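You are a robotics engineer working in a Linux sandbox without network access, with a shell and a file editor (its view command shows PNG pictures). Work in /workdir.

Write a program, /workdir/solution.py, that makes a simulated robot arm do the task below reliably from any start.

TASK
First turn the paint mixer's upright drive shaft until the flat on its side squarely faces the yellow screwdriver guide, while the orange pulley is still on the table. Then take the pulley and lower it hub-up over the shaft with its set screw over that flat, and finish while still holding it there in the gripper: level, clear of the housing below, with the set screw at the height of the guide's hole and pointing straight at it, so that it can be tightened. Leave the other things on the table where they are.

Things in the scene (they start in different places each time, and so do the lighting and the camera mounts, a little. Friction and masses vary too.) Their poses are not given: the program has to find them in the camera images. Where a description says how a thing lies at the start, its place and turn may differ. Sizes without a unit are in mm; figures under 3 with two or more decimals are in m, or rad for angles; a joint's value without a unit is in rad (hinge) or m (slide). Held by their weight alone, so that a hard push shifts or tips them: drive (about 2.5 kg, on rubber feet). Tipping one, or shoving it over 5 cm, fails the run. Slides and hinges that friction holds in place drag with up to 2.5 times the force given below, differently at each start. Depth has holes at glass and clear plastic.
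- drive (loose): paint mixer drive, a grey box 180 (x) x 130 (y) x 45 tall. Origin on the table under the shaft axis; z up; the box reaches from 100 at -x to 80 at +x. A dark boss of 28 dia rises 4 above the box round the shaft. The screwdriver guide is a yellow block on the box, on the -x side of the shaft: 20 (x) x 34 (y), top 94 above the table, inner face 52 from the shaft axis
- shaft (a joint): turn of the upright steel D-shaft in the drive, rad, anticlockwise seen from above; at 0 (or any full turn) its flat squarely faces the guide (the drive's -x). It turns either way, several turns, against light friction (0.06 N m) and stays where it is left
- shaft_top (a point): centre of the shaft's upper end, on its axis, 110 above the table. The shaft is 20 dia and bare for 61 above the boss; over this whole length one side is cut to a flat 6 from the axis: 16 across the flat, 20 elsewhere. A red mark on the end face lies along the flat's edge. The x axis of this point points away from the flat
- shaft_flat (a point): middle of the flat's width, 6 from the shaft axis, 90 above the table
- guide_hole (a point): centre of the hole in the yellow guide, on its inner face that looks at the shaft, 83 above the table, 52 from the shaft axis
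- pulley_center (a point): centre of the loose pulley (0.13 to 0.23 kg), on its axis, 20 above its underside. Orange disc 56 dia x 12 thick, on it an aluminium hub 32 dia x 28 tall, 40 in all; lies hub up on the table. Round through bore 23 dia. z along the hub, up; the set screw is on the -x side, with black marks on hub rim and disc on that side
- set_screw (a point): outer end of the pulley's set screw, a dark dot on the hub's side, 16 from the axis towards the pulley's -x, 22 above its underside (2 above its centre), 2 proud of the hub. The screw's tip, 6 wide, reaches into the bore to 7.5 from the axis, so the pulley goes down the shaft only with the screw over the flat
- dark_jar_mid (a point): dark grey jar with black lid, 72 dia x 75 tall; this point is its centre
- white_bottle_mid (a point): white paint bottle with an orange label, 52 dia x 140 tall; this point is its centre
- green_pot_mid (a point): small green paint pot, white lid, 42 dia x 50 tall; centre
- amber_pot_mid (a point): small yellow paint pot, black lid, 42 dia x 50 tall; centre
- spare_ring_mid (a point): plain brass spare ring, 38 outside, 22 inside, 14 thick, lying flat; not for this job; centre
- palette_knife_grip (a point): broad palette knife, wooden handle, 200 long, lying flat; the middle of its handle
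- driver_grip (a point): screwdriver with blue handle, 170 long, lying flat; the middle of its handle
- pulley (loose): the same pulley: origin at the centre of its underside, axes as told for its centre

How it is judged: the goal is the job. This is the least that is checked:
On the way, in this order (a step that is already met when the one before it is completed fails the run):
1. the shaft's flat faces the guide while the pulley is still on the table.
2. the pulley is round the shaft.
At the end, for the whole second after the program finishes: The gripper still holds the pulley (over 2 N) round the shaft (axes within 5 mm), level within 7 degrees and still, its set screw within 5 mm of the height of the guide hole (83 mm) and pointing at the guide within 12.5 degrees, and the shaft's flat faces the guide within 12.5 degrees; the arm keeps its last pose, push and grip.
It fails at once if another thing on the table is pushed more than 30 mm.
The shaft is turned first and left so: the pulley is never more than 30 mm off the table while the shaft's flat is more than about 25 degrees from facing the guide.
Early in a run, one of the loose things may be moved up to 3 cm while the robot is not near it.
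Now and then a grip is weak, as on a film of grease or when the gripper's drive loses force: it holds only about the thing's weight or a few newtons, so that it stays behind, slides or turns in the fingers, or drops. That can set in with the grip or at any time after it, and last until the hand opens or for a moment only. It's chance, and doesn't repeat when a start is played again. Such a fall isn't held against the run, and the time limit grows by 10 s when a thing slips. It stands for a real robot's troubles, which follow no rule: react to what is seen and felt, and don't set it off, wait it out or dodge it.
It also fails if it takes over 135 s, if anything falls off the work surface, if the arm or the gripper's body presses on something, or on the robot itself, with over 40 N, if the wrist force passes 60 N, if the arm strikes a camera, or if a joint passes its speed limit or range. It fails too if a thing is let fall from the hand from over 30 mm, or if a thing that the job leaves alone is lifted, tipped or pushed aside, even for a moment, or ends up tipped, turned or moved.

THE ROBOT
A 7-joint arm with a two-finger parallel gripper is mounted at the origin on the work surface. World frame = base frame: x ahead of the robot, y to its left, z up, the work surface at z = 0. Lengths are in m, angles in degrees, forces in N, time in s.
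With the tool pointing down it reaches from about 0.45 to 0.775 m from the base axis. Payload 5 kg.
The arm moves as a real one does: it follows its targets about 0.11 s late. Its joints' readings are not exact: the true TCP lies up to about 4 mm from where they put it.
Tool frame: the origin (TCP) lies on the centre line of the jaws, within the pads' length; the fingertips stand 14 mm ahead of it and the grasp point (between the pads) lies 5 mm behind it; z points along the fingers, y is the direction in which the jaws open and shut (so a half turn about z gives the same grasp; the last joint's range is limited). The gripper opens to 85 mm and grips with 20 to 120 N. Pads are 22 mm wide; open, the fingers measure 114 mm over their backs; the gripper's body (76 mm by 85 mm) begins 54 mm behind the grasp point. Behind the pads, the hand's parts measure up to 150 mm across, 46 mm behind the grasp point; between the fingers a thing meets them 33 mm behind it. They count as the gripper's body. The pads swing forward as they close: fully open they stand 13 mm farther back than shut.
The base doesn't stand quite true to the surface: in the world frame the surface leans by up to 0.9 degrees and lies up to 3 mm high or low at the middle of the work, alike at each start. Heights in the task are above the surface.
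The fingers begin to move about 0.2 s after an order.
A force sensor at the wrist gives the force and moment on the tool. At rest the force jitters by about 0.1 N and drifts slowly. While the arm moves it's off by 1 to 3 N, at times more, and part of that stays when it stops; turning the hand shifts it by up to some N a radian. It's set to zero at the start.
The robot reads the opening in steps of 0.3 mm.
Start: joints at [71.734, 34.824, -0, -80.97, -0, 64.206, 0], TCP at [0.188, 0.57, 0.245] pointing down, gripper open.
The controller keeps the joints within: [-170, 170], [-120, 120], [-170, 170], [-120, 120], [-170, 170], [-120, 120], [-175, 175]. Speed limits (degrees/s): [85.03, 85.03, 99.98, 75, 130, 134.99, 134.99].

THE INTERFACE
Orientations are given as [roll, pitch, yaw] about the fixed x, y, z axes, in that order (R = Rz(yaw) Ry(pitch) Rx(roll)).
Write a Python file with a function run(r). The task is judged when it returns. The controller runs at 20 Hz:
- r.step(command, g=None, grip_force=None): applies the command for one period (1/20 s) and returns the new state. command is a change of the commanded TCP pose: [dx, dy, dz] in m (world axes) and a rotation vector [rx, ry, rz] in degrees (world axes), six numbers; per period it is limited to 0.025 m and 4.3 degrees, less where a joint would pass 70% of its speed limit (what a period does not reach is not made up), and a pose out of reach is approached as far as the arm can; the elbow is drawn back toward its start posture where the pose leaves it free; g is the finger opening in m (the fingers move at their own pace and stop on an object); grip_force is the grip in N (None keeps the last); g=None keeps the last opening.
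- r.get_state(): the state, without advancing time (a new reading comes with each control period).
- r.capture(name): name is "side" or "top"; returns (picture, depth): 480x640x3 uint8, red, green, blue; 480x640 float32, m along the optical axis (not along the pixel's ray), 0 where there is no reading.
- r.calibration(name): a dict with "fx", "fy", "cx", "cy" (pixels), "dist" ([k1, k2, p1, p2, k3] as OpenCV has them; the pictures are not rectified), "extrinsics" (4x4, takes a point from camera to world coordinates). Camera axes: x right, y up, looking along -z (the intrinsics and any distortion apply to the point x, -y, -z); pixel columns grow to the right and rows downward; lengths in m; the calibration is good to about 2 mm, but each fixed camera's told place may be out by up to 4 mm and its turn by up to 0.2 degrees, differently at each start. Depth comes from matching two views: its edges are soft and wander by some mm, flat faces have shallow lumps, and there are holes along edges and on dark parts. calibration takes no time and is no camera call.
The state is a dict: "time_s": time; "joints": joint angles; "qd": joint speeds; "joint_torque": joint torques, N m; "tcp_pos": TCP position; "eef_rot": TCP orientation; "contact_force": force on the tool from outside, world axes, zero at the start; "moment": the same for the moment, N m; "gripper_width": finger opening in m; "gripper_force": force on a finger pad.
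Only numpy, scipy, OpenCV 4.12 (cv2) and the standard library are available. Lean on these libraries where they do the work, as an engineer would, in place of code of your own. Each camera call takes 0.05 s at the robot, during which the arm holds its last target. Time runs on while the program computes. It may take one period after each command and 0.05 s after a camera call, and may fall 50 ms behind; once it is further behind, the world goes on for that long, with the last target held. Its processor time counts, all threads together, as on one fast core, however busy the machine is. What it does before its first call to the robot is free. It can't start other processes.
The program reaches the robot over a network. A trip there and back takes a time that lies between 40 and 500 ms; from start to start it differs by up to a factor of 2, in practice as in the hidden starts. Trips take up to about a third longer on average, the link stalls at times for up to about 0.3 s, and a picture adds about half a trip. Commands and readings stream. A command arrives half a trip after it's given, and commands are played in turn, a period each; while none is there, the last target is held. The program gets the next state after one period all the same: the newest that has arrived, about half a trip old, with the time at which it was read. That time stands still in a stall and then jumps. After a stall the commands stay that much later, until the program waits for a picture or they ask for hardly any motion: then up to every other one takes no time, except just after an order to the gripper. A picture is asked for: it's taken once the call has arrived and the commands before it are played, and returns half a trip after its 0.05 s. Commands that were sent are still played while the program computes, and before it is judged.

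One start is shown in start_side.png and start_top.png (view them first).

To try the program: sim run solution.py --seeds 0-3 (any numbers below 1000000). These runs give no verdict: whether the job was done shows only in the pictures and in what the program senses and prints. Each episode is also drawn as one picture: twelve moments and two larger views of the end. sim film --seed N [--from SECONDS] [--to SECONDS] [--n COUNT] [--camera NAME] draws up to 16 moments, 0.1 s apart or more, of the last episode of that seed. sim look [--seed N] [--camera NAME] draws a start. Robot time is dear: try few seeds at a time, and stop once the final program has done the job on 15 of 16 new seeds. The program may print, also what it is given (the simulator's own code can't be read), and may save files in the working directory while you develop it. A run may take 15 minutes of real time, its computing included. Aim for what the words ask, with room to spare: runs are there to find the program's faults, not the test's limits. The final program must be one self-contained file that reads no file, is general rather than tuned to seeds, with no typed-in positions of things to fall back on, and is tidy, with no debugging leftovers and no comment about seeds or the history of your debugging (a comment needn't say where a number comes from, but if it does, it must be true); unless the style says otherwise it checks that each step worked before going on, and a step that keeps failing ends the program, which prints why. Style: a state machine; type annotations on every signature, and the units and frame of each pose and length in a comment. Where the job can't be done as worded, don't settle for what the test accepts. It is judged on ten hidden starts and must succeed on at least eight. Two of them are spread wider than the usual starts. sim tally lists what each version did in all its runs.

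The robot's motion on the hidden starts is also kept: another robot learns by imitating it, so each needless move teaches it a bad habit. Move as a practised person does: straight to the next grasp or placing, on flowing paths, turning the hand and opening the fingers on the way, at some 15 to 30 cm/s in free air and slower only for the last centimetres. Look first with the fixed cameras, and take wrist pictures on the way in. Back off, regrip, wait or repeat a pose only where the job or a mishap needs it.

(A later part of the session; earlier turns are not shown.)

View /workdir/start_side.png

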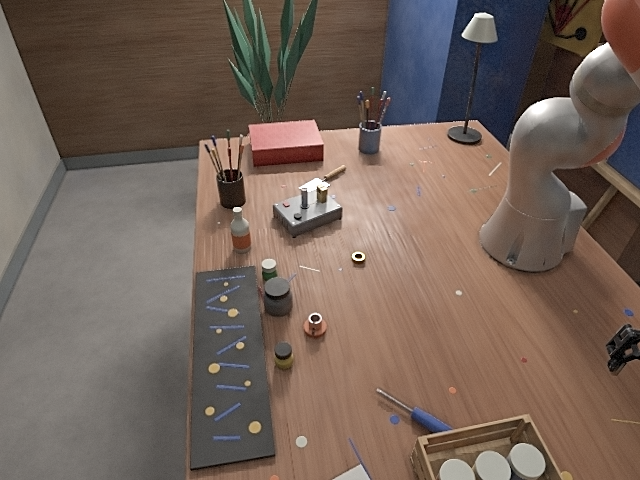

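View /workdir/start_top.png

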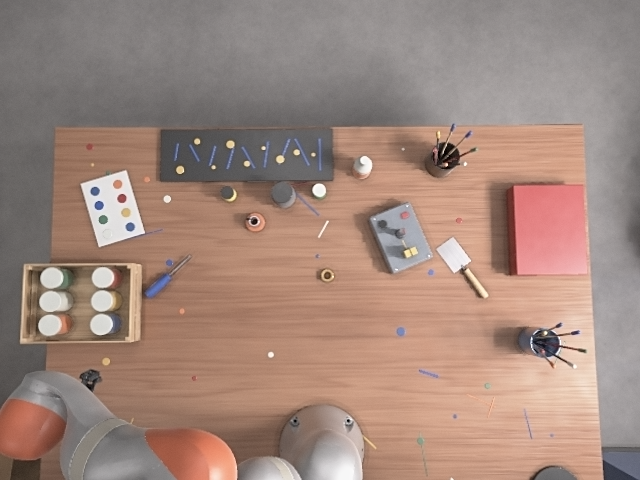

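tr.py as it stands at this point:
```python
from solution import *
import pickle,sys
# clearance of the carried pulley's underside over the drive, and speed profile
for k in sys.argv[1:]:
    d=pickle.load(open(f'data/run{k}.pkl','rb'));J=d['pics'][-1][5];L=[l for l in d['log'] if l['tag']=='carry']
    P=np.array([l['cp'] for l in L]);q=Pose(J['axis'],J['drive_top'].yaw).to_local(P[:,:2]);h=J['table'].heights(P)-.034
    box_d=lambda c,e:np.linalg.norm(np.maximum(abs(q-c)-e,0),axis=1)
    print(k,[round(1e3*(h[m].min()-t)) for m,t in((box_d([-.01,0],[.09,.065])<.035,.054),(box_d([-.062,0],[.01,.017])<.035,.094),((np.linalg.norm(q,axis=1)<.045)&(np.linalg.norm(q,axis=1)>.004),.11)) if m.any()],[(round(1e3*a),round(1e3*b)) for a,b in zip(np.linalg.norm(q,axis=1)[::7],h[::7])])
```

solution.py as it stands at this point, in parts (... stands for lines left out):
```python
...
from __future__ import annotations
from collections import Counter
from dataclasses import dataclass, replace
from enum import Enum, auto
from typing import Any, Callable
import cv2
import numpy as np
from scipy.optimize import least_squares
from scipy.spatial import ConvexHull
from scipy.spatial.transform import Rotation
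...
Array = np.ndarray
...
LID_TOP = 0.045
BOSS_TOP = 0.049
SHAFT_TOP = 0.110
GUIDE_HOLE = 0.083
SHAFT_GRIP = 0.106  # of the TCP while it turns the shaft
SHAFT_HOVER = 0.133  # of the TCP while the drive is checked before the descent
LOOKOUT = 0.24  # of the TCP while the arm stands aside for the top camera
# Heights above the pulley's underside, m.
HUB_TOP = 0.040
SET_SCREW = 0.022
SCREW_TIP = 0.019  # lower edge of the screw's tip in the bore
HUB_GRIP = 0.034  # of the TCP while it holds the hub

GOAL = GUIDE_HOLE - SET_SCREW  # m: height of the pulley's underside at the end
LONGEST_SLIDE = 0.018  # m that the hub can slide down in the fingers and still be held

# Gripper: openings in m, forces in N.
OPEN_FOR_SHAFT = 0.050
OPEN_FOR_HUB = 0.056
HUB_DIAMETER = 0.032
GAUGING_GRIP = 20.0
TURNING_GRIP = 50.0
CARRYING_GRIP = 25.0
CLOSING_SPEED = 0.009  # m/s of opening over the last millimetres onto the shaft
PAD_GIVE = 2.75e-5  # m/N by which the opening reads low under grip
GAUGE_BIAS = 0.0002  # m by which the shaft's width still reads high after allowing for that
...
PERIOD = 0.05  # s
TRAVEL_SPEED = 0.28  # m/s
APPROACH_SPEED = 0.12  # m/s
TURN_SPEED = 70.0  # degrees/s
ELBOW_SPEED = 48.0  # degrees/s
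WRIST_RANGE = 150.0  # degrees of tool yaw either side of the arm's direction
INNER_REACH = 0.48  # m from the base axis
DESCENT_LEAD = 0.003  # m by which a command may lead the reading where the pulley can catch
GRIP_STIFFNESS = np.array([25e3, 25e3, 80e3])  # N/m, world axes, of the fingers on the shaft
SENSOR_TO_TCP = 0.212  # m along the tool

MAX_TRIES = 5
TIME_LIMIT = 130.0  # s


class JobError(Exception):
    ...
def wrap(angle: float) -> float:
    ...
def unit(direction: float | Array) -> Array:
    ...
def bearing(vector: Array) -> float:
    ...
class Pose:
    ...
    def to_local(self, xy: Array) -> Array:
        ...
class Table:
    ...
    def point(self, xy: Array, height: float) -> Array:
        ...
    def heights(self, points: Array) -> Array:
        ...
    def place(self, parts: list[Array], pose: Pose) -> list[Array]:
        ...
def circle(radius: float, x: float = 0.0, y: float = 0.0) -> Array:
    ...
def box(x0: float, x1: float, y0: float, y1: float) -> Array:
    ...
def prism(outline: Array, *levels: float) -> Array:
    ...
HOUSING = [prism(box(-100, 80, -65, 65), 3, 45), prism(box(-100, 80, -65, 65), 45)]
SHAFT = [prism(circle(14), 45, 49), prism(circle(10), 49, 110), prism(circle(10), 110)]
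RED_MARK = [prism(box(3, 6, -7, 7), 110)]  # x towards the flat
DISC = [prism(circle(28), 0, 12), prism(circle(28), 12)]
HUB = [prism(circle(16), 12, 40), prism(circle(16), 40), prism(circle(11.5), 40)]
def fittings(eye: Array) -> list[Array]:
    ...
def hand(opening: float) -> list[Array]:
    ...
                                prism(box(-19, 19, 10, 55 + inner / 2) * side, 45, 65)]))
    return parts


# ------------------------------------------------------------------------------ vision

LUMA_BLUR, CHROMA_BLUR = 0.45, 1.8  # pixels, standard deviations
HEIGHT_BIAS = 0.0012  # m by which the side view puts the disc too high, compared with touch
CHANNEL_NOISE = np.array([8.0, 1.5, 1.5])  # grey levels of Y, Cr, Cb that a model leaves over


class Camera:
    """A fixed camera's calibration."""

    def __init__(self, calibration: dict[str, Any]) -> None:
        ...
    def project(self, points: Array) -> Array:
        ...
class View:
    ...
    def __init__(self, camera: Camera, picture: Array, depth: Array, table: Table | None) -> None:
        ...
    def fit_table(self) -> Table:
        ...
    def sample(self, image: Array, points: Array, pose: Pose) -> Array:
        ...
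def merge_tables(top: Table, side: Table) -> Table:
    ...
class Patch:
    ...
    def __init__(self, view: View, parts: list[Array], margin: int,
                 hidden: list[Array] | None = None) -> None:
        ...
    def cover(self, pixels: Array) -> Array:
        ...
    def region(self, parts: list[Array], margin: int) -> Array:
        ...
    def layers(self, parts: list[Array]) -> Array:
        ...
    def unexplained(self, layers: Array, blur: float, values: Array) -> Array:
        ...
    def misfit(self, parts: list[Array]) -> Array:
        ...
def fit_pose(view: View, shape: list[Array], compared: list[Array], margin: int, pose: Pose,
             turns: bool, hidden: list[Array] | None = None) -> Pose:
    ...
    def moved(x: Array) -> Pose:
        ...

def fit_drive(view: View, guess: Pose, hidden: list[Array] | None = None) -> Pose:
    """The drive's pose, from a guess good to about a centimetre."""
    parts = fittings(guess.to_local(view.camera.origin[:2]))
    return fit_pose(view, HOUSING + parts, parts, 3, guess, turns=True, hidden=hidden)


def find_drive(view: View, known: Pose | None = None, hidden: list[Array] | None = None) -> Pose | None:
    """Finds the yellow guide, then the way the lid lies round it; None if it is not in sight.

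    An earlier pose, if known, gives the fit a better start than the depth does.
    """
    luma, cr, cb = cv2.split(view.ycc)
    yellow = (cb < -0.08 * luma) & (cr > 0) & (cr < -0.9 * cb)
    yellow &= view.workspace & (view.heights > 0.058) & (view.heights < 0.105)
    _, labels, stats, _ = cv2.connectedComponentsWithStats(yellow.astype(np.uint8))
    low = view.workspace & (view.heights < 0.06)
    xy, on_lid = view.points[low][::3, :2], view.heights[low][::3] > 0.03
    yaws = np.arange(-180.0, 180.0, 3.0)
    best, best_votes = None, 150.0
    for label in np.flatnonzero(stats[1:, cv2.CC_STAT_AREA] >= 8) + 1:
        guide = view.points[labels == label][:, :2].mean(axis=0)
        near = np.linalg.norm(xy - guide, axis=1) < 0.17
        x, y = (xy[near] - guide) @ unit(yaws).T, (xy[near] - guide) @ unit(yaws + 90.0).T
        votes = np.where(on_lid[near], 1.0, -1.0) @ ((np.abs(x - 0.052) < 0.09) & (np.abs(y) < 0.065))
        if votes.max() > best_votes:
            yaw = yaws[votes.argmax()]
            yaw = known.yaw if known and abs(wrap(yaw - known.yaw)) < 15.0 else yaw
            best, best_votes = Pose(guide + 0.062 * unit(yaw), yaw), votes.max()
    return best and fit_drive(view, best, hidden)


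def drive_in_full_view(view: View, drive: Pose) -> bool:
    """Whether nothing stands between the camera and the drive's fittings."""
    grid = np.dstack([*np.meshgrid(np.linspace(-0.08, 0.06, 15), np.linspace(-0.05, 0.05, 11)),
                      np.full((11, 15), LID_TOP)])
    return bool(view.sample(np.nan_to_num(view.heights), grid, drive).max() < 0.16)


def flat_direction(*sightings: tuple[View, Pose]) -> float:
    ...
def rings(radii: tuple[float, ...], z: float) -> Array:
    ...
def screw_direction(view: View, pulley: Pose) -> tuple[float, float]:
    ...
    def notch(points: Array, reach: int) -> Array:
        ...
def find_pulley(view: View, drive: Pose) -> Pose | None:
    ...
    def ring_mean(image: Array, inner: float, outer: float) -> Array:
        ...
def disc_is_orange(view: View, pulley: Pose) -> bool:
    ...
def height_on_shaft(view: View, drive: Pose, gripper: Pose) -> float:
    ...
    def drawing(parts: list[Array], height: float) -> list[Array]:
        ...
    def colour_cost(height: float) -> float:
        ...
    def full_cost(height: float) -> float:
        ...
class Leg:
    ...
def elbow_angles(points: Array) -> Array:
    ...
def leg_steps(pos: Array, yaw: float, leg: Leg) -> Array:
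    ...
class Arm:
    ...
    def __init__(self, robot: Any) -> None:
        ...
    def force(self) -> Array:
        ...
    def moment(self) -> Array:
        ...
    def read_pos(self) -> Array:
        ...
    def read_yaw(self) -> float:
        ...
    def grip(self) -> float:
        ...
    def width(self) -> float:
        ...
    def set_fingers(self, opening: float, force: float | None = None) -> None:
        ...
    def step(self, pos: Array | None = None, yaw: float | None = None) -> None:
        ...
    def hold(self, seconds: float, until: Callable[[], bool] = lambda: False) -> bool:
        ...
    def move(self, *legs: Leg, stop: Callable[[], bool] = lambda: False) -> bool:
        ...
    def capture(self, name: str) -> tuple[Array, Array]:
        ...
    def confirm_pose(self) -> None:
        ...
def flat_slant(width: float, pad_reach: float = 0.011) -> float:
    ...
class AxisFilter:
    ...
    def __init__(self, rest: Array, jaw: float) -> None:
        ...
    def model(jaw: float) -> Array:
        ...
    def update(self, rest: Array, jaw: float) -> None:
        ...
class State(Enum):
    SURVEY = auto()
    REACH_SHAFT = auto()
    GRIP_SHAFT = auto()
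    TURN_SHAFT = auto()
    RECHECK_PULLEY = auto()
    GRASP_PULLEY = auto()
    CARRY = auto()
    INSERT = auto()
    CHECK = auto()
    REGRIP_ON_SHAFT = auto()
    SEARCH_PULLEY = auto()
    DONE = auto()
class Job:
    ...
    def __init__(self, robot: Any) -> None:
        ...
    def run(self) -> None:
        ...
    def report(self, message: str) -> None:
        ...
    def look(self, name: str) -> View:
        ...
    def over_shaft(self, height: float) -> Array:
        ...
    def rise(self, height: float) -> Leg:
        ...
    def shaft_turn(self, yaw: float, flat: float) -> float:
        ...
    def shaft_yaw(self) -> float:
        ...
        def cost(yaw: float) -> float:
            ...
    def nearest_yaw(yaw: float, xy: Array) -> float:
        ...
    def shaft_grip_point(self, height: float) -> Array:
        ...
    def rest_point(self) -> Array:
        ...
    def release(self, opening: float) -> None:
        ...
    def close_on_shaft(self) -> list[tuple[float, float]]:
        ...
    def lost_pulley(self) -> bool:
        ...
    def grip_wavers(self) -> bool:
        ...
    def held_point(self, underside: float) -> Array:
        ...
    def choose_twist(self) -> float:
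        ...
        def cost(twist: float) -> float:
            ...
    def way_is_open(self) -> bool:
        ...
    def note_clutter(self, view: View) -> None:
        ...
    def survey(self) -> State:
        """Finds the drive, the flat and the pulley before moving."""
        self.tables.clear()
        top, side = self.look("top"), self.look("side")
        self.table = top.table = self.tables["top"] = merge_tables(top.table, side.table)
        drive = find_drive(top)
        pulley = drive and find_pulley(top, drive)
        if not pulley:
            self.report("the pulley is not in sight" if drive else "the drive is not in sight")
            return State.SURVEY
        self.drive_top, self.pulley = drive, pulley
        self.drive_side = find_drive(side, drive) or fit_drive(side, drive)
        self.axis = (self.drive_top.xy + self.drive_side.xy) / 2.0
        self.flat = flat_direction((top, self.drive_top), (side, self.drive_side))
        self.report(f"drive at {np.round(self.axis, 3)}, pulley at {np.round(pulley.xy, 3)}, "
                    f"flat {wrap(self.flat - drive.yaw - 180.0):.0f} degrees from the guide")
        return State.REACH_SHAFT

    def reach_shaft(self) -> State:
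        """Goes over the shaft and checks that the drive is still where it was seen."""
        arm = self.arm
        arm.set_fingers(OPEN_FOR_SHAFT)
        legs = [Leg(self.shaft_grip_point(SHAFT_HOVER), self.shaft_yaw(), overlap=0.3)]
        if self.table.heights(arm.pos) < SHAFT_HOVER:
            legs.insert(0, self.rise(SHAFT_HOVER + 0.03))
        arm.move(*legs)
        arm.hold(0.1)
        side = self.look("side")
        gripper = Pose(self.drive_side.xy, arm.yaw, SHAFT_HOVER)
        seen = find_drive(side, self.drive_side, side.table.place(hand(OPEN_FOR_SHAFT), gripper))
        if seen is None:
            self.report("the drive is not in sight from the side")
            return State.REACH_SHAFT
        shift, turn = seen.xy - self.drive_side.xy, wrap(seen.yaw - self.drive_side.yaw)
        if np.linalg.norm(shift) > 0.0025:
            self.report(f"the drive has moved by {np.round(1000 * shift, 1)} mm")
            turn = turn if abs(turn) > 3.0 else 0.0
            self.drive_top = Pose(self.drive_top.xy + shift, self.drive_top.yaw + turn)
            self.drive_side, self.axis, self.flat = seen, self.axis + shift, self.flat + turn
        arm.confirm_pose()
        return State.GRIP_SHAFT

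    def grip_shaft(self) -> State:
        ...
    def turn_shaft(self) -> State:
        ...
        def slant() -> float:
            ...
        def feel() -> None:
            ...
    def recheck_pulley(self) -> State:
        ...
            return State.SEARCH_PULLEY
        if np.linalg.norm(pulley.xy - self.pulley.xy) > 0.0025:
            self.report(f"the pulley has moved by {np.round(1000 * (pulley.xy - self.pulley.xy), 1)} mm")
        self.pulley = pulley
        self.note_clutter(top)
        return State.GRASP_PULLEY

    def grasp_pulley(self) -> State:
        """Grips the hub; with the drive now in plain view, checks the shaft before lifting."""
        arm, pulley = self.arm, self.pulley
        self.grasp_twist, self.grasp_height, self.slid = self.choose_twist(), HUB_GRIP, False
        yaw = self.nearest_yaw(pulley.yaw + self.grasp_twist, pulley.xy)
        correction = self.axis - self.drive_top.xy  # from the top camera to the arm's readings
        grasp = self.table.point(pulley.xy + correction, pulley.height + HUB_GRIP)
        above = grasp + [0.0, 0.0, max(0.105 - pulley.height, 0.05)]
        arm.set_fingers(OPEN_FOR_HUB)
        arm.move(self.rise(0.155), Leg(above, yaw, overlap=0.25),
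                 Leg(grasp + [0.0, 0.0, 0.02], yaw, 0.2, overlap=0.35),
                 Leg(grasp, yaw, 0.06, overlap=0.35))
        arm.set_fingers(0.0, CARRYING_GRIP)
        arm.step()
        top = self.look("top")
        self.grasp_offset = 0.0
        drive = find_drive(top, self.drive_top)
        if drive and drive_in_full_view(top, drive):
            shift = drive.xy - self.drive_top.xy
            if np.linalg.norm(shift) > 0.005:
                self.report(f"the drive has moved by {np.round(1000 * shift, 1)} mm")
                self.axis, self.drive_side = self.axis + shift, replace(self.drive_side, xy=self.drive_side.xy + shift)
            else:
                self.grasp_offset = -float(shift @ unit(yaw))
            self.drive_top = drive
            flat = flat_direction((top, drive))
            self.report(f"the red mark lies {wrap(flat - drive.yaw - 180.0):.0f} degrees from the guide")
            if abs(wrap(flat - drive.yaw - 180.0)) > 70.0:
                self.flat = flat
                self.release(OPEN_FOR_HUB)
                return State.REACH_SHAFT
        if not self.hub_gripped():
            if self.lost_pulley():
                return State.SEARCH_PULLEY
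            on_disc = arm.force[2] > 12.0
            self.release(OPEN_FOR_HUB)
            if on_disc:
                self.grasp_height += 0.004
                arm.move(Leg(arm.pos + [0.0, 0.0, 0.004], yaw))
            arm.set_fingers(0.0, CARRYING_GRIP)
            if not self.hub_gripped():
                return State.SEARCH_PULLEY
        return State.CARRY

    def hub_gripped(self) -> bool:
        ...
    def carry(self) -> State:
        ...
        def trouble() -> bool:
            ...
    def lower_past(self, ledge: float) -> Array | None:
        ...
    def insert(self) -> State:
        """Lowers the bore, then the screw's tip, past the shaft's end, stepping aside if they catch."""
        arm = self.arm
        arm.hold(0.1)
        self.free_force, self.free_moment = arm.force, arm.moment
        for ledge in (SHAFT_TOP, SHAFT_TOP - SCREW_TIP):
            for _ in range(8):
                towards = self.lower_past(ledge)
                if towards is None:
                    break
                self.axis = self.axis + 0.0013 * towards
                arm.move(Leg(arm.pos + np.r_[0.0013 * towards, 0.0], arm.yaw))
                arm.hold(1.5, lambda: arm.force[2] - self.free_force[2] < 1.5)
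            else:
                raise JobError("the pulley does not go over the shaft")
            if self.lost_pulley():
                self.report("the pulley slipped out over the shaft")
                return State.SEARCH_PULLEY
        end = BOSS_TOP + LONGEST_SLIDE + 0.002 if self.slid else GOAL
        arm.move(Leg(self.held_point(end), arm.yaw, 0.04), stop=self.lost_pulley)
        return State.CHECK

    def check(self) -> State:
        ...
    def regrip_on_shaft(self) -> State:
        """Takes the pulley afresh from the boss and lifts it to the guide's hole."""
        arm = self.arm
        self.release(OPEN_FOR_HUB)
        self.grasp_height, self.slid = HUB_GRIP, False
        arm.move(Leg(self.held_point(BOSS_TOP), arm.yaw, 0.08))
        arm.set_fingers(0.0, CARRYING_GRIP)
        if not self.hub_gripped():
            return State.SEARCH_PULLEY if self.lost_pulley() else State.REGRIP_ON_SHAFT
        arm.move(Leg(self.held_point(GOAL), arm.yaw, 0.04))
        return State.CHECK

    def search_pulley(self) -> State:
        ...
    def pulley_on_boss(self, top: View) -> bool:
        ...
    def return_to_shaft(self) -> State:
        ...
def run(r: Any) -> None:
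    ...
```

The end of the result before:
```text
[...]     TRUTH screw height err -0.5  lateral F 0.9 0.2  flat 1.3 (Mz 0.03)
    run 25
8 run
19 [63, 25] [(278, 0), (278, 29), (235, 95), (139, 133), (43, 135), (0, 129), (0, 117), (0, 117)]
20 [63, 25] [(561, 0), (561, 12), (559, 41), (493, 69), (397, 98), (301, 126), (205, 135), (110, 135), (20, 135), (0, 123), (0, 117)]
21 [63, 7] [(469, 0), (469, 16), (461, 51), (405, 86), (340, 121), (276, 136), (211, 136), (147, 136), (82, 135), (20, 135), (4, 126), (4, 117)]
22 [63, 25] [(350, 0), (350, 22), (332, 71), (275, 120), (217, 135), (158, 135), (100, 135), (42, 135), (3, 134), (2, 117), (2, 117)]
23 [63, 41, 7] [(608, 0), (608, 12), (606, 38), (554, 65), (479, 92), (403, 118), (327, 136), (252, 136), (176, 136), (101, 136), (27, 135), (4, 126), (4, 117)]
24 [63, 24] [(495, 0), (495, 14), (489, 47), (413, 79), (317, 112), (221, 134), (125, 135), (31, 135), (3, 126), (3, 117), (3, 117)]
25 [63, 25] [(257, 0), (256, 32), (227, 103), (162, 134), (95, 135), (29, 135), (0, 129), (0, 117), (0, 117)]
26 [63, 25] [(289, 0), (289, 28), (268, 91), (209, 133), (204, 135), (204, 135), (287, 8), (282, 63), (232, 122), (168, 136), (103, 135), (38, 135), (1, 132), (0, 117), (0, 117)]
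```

```bash
cd /workdir; cp solution.py sol_old.py; python3 - <<'E'
s=open('solution.py').read()
def rep(a,b):
    global s
    assert s.count(a)==1,(s.count(a),a);s=s.replace(a,b)
def between(a,b,new):
    global s
    i=s.index(a);j=s.index(b,i);s=s[:i]+new+s[j:]
rep("DESCENT_LEAD = 0.003 ","DESCENT_LEAD = 0.0023 ")
rep("GRIP_STIFFNESS =","SIDE_STEP = 0.0018  # m that the pulley is shifted after it has caught\nGRIP_STIFFNESS =")
rep("self.axis + 0.0013 * towards","self.axis + SIDE_STEP * towards");rep("np.r_[0.0013 * towards","np.r_[SIDE_STEP * towards")
rep("HEIGHT_BIAS = 0.0012","HEIGHT_BIAS = 0.001")
rep("LONGEST_SLIDE =","SAG = 0.0007  # m by which the carried pulley hangs lower than it was gripped\nLONGEST_SLIDE =")
rep("self.choose_twist(), HUB_GRIP, False","self.choose_twist(), HUB_GRIP + SAG, False")
rep("self.grasp_height, self.slid = HUB_GRIP, False","self.grasp_height, self.slid = HUB_GRIP + SAG, False")
between("def find_drive(","    luma, cr, cb = cv2.split",'''def lid_votes(view: View) -> tuple[Array, Array]:
    """World xy of the low points in a view, with +1 for each at the lid's height and -1 below it."""
    low = view.workspace & (view.heights < 0.06)
    return view.points[low][:, :2], np.where(view.heights[low] > 0.03, 1.0, -1.0)


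def find_drive(view: View) -> Pose | None:
    """Finds the yellow guide, then the way the lid lies round it; None if it is not in sight."""
''')
between("    low = view.workspace & (view.heights < 0.06)\n    xy, on_lid","def drive_in_full_view",'''    xy, weights = lid_votes(view)
    yaws = np.arange(-180.0, 180.0, 3.0)
    best, best_votes = None, MIN_LID_PIXELS
    for label in np.flatnonzero(stats[1:, cv2.CC_STAT_AREA] >= 8) + 1:
        guide = view.points[labels == label][:, :2].mean(axis=0)
        near = np.linalg.norm(xy - guide, axis=1) < 0.17
        x, y = (xy[near] - guide) @ unit(yaws).T, (xy[near] - guide) @ unit(yaws + 90.0).T
        votes = weights[near] @ ((np.abs(x - 0.052) < 0.09) & (np.abs(y) < 0.065))
        if votes.max() > best_votes:
            yaw = yaws[votes.argmax()]
            best, best_votes = Pose(guide + 0.062 * unit(yaw), yaw), votes.max()
    return best and fit_drive(view, best)


def follow_drive(view: View, known: Pose, hidden: list[Array] | None = None) -> Pose | None:
    """Finds the drive within 45 mm of an earlier pose, even if partly hidden; None if it is not there."""
    cell, reach, lid = 0.002, 22, (90, 65)  # m; cells searched each way; cells on the lid in x, y
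    xy, weights = lid_votes(view)
    edges = [start + cell * np.arange(-reach, size + reach + 1) for start, size in zip((-0.1, -0.065), lid)]
    grid = np.histogram2d(*known.to_local(xy).T, bins=edges, weights=weights)[0]
    votes = cv2.matchTemplate(grid.astype(np.float32), np.ones(lid, np.float32), cv2.TM_CCORR)
    if votes.max() < MIN_LID_PIXELS:
        return None
    along, across = cell * (np.array(np.unravel_index(votes.argmax(), votes.shape)) - reach)
    guess = replace(known, xy=known.xy + along * unit(known.yaw) + across * unit(known.yaw + 90.0))
    return fit_drive(view, guess, hidden)


''')
rep("CHANNEL_NOISE =","MIN_LID_PIXELS = 400.0\nCHANNEL_NOISE =")
rep("find_drive(side, drive) or fit_drive(side, drive)","follow_drive(side, drive) or drive")
rep("find_drive(side, self.drive_side,","follow_drive(side, self.drive_side,")
rep("find_drive(top, self.drive_top)","follow_drive(top, self.drive_top)")
open('solution.py','w').write(s)
E
cat > v4.py <<'E'
from solution import *
import sol_old as O
import pickle,glob,time
np.set_printoptions(suppress=True,linewidth=200,precision=1)
rng=np.random.default_rng(0)
for k in list(range(15))+list(range(19,27)):
    d=pickle.load(open(f'data/run{k}.pkl','rb'));o='%2d'%k
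    for n,tag,im,p,y,J in d['pics']:
        if tag in('reach_shaft','grasp_pulley') or (tag,n)==('survey','side'):
            if tag=='survey': J=d['pics'][2][5]
            v=View(Camera(d['cal'][n]),*im,J['tables'][n]);kn=J['drive_'+n]
            hid=v.table.place(hand(.05),Pose(kn.xy,y,.133)) if tag=='reach_shaft' else None
            a=O.find_drive(v,kn,hid);t=time.process_time();b=follow_drive(v,kn,hid);t=time.process_time()-t
            c=follow_drive(v,Pose(a.xy+.03*unit(rng.uniform(0,360)),kn.yaw+rng.uniform(-4,4)),hid)
            o+=' | %s %s %s %s %.2f'%(tag[:3],np.r_[(a.xy-kn.xy)*1e3],np.r_[(b.xy-a.xy)*1e3,b.yaw-a.yaw],np.r_[(c.xy-a.xy)*1e3,c.yaw-a.yaw],t)
    print(o[:200])
E
OPENBLAS_NUM_THREADS=1 python3 v4.py
```

```text
 0 | sur [0.  0.1] [-0. -0. -0.] [-0. -0.  0.] 0.14 | rea [-0.1 -0.4] [-0.  -0.1 -0.1] [-0.  -0.1 -0.1] 0.08 | gra [ 18.8 -13.8] [-0. -0. -0.] [-0. -0.  0.] 0.06
 1 | sur [0. 0.] [-0. -0.  0.] [-0. -0.  0.] 0.06 | rea [0.2 0.3] [0.  0.1 0. ] [-0.4  0.1  0.2] 0.09 | gra [4.1 1. ] [-0.  -0.   0.1] [-0.  0.  0.] 0.05
 2 | sur [-0.  0.] [ 0. -0. -0.] [ 0. -0. -0.] 0.07 | rea [-0.1  0.1] [ 0. -0.  0.] [ 0. -0.  0.] 0.09 | gra [-20.3   0.7] [ 0. -0. -0.] [-0. -0.  0.] 0.05
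 3 | sur [0.  0.1] [-0.  -0.1  0. ] [-0. -0.  0.] 0.07 | rea [-0.   0.1] [-0. -0. -0.] [-0. -0. -0.] 0.06 | gra [-9.7 17.2] [-0. -0.  0.] [-0. -0. -0.] 0.05
 4 | sur [-0.3  0.3] [-0.  0. -0.] [-0. -0. -0.] 0.12 | rea [-0.4  0.3] [-0.  0. -0.] [-0.  0. -0.] 0.12 | gra [-0.  0.] [0. 0. 0.] [0. 0. 0.] 0.08
 5 | sur [0. 0.] [ 0.  -0.1 -0.1] [ 0.  -0.1 -0.1] 0.07 | rea [0.1 0.1] [ 0.  0. -0.] [ 0.  0. -0.] 0.06 | gra [-0.4  2. ] [ 0. -0. -0.] [-0. -0.  0.] 0.05
 6 | sur [ 0.  -0.1] [ 0.  0. -0.] [ 0.  0. -0.] 0.08 | rea [ 0.1 -0.1] [-0. -0. -0.] [-0. -0.  0.] 0.09 | gra [2.1 2.5] [ 0.  0. -0.] [-0. -0. -0.] 0.05
 7 | sur [-0.  0.] [-0. -0. -0.] [-0.1 -0.1 -0.1] 0.10 | rea [ 0.4 30.1] [-0.  0. -0.] [ 0.  -0.2 -0.2] 0.14 | gra [ 0.9 -0.8] [-0.  0.  0.] [-0.  0.  0.] 0.07
 8 | sur [-0.   0.1] [ 0. -0. -0.] [ 0. -0. -0.] 0.09 | rea [-0.1 -0.1] [ 0.  -0.  -0.1] [ 0.   0.  -0.2] 0.08 | gra [-18.9 -10. ] [ 0.  0. -0.] [ 0.1  0.3 -0.3] 0.06
 9 | sur [0.  0.1] [ 0. -0.  0.] [ 0. -0. -0.] 0.06 | rea [-0.1  0. ] [ 0. -0.  0.] [ 0. -0.  0.] 0.08 | gra [-12.4  11.8] [ 0. -0. -0.] [0. 0. 0.] 0.06
10 | sur [-0.  0.] [ 0.  -0.   0.1] [ 0. -0.  0.] 0.07 | rea [-0. -0.] [0.  0.1 0.1] [ 0.  0. -0.] 0.08 | gra [ 0.7 -0.4] [-0. -0. -0.] [-0. -0. -0.] 0.08
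11 | sur [0.  0.1] [-0.  0.  0.] [-0.2  0.2  0.5] 0.08 | rea [-0.   0.2] [0.  0.1 0.1] [0.  0.  0.1] 0.09 | gra [4.1 1.5] [ 0.  0. -0.] [ 0.  0. -0.] 0.05 | gra [0. 0.] [ 0.  0. -0.] [ 0.   0.1 -0.1] 
12 | sur [0. 0.] [ 0.  -0.  -0.1] [ 0.  0. -0.] 0.07 | rea [0.1 0.1] [ 0.  0. -0.] [ 0. -0. -0.] 0.06 | gra [-0.3  1.1] [0. 0. 0.] [0. 0. 0.] 0.04
13 | sur [0.  0.1] [-0. -0.  0.] [-0.  -0.2  0.1] 0.05 | rea [-0.1  0.1] [-0. -0.  0.] [-0. -0.  0.] 0.08 | gra [1.8 0.8] [-0.  0.  0.] [-0.  0.  0.] 0.05
14 | sur [0.  0.1] [ 0.  -0.2 -0.1] [ 0.  -0.2 -0.1] 0.07 | rea [-0.1 -0. ] [ 0.  -0.  -0.1] [ 0.  -0.  -0.1] 0.06 | gra [-18.3  -9.9] [0. 0. 0.] [-0. -0.  0.] 0.05
19 | sur [-0. -0.] [-0.1 -0.4  0.4] [-0.1 -0.4  0.4] 0.07 | rea [-0.1 -0.1] [-0.  -0.3  0.4] [-0.  -0.2  0.4] 0.07 | gra [ 13.8 -16.1] [ 0.3 -0.  -0. ] [ 0.3 -0.  -0. ] 0.06
20 | sur [-0.  0.] [ 0. -0. -0.] [ 0. -0. -0.] 0.09 | rea [-0.2  0.1] [ 0. -0. -0.] [ 0. -0. -0.] 0.09 | gra [23.6 -0.9] [ 0. -0. -0.] [-0. -0.  0.] 0.07
21 | sur [-0. -0.] [ 0.  -0.1 -0. ] [-0.  -0.1 -0. ] 0.07 | rea [0.  0.4] [-0.  -0.1 -0. ] [-0. -0. -0.] 0.10 | gra [0.2 0.9] [-0.  0.  0.] [-0.  0.  0.] 0.06
22 | sur [0. 0.] [-0.  -0.1 -0. ] [-0.  -0.1 -0. ] 0.08 | rea [-27.7   2.4] [-0.  -0.   0.1] [ 0. -0.  0.] 0.06 | gra [ 0.5 -0.5] [-0. -0.  0.] [-0.  0.  0.] 0.05
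23 | sur [-0.  0.] [-0.   0.1  0. ] [-0.  0. -0.] 0.09 | rea [-17.9  -4.3] [-0.   0.1  0. ] [-0.   0.1 -0. ] 0.06 | gra [ 0.4 -0.6] [0. 0. 0.] [0. 0. 0.] 0.05
24 | sur [0. 0.] [ 0. -0. -0.] [ 0. -0. -0.] 0.06 | rea [28.1 -3.6] [ 0. -0.  0.] [ 0.  -0.1  0. ] 0.06 | gra [-0.   0.3] [ 0. -0.  0.] [ 0. -0.  0.] 0.06
25 | sur [-0. -0.] [ 0.  0. -0.] [ 0.   0.  -0.1] 0.07 | rea [-0. -0.] [-0.  0. -0.] [-0.  0. -0.] 0.08 | gra [-0.2 -0.2] [0. 0. 0.] [ 0. -0.  0.] 0.07
26 | sur [-0.  0.] [ 0.  -0.  -0.1] [-0.  0.  0.] 0.07 | rea [0.3 0.3] [ 0.  0. -0.] [0. 0. 0.] 0.08 | gra [1.1 0.9] [-0. -0. -0.] [-0. -0.  0.] 0.05 | gra [-0. -0.] [-0.  0.  0.] [0. 0. 0.] 0.05
```

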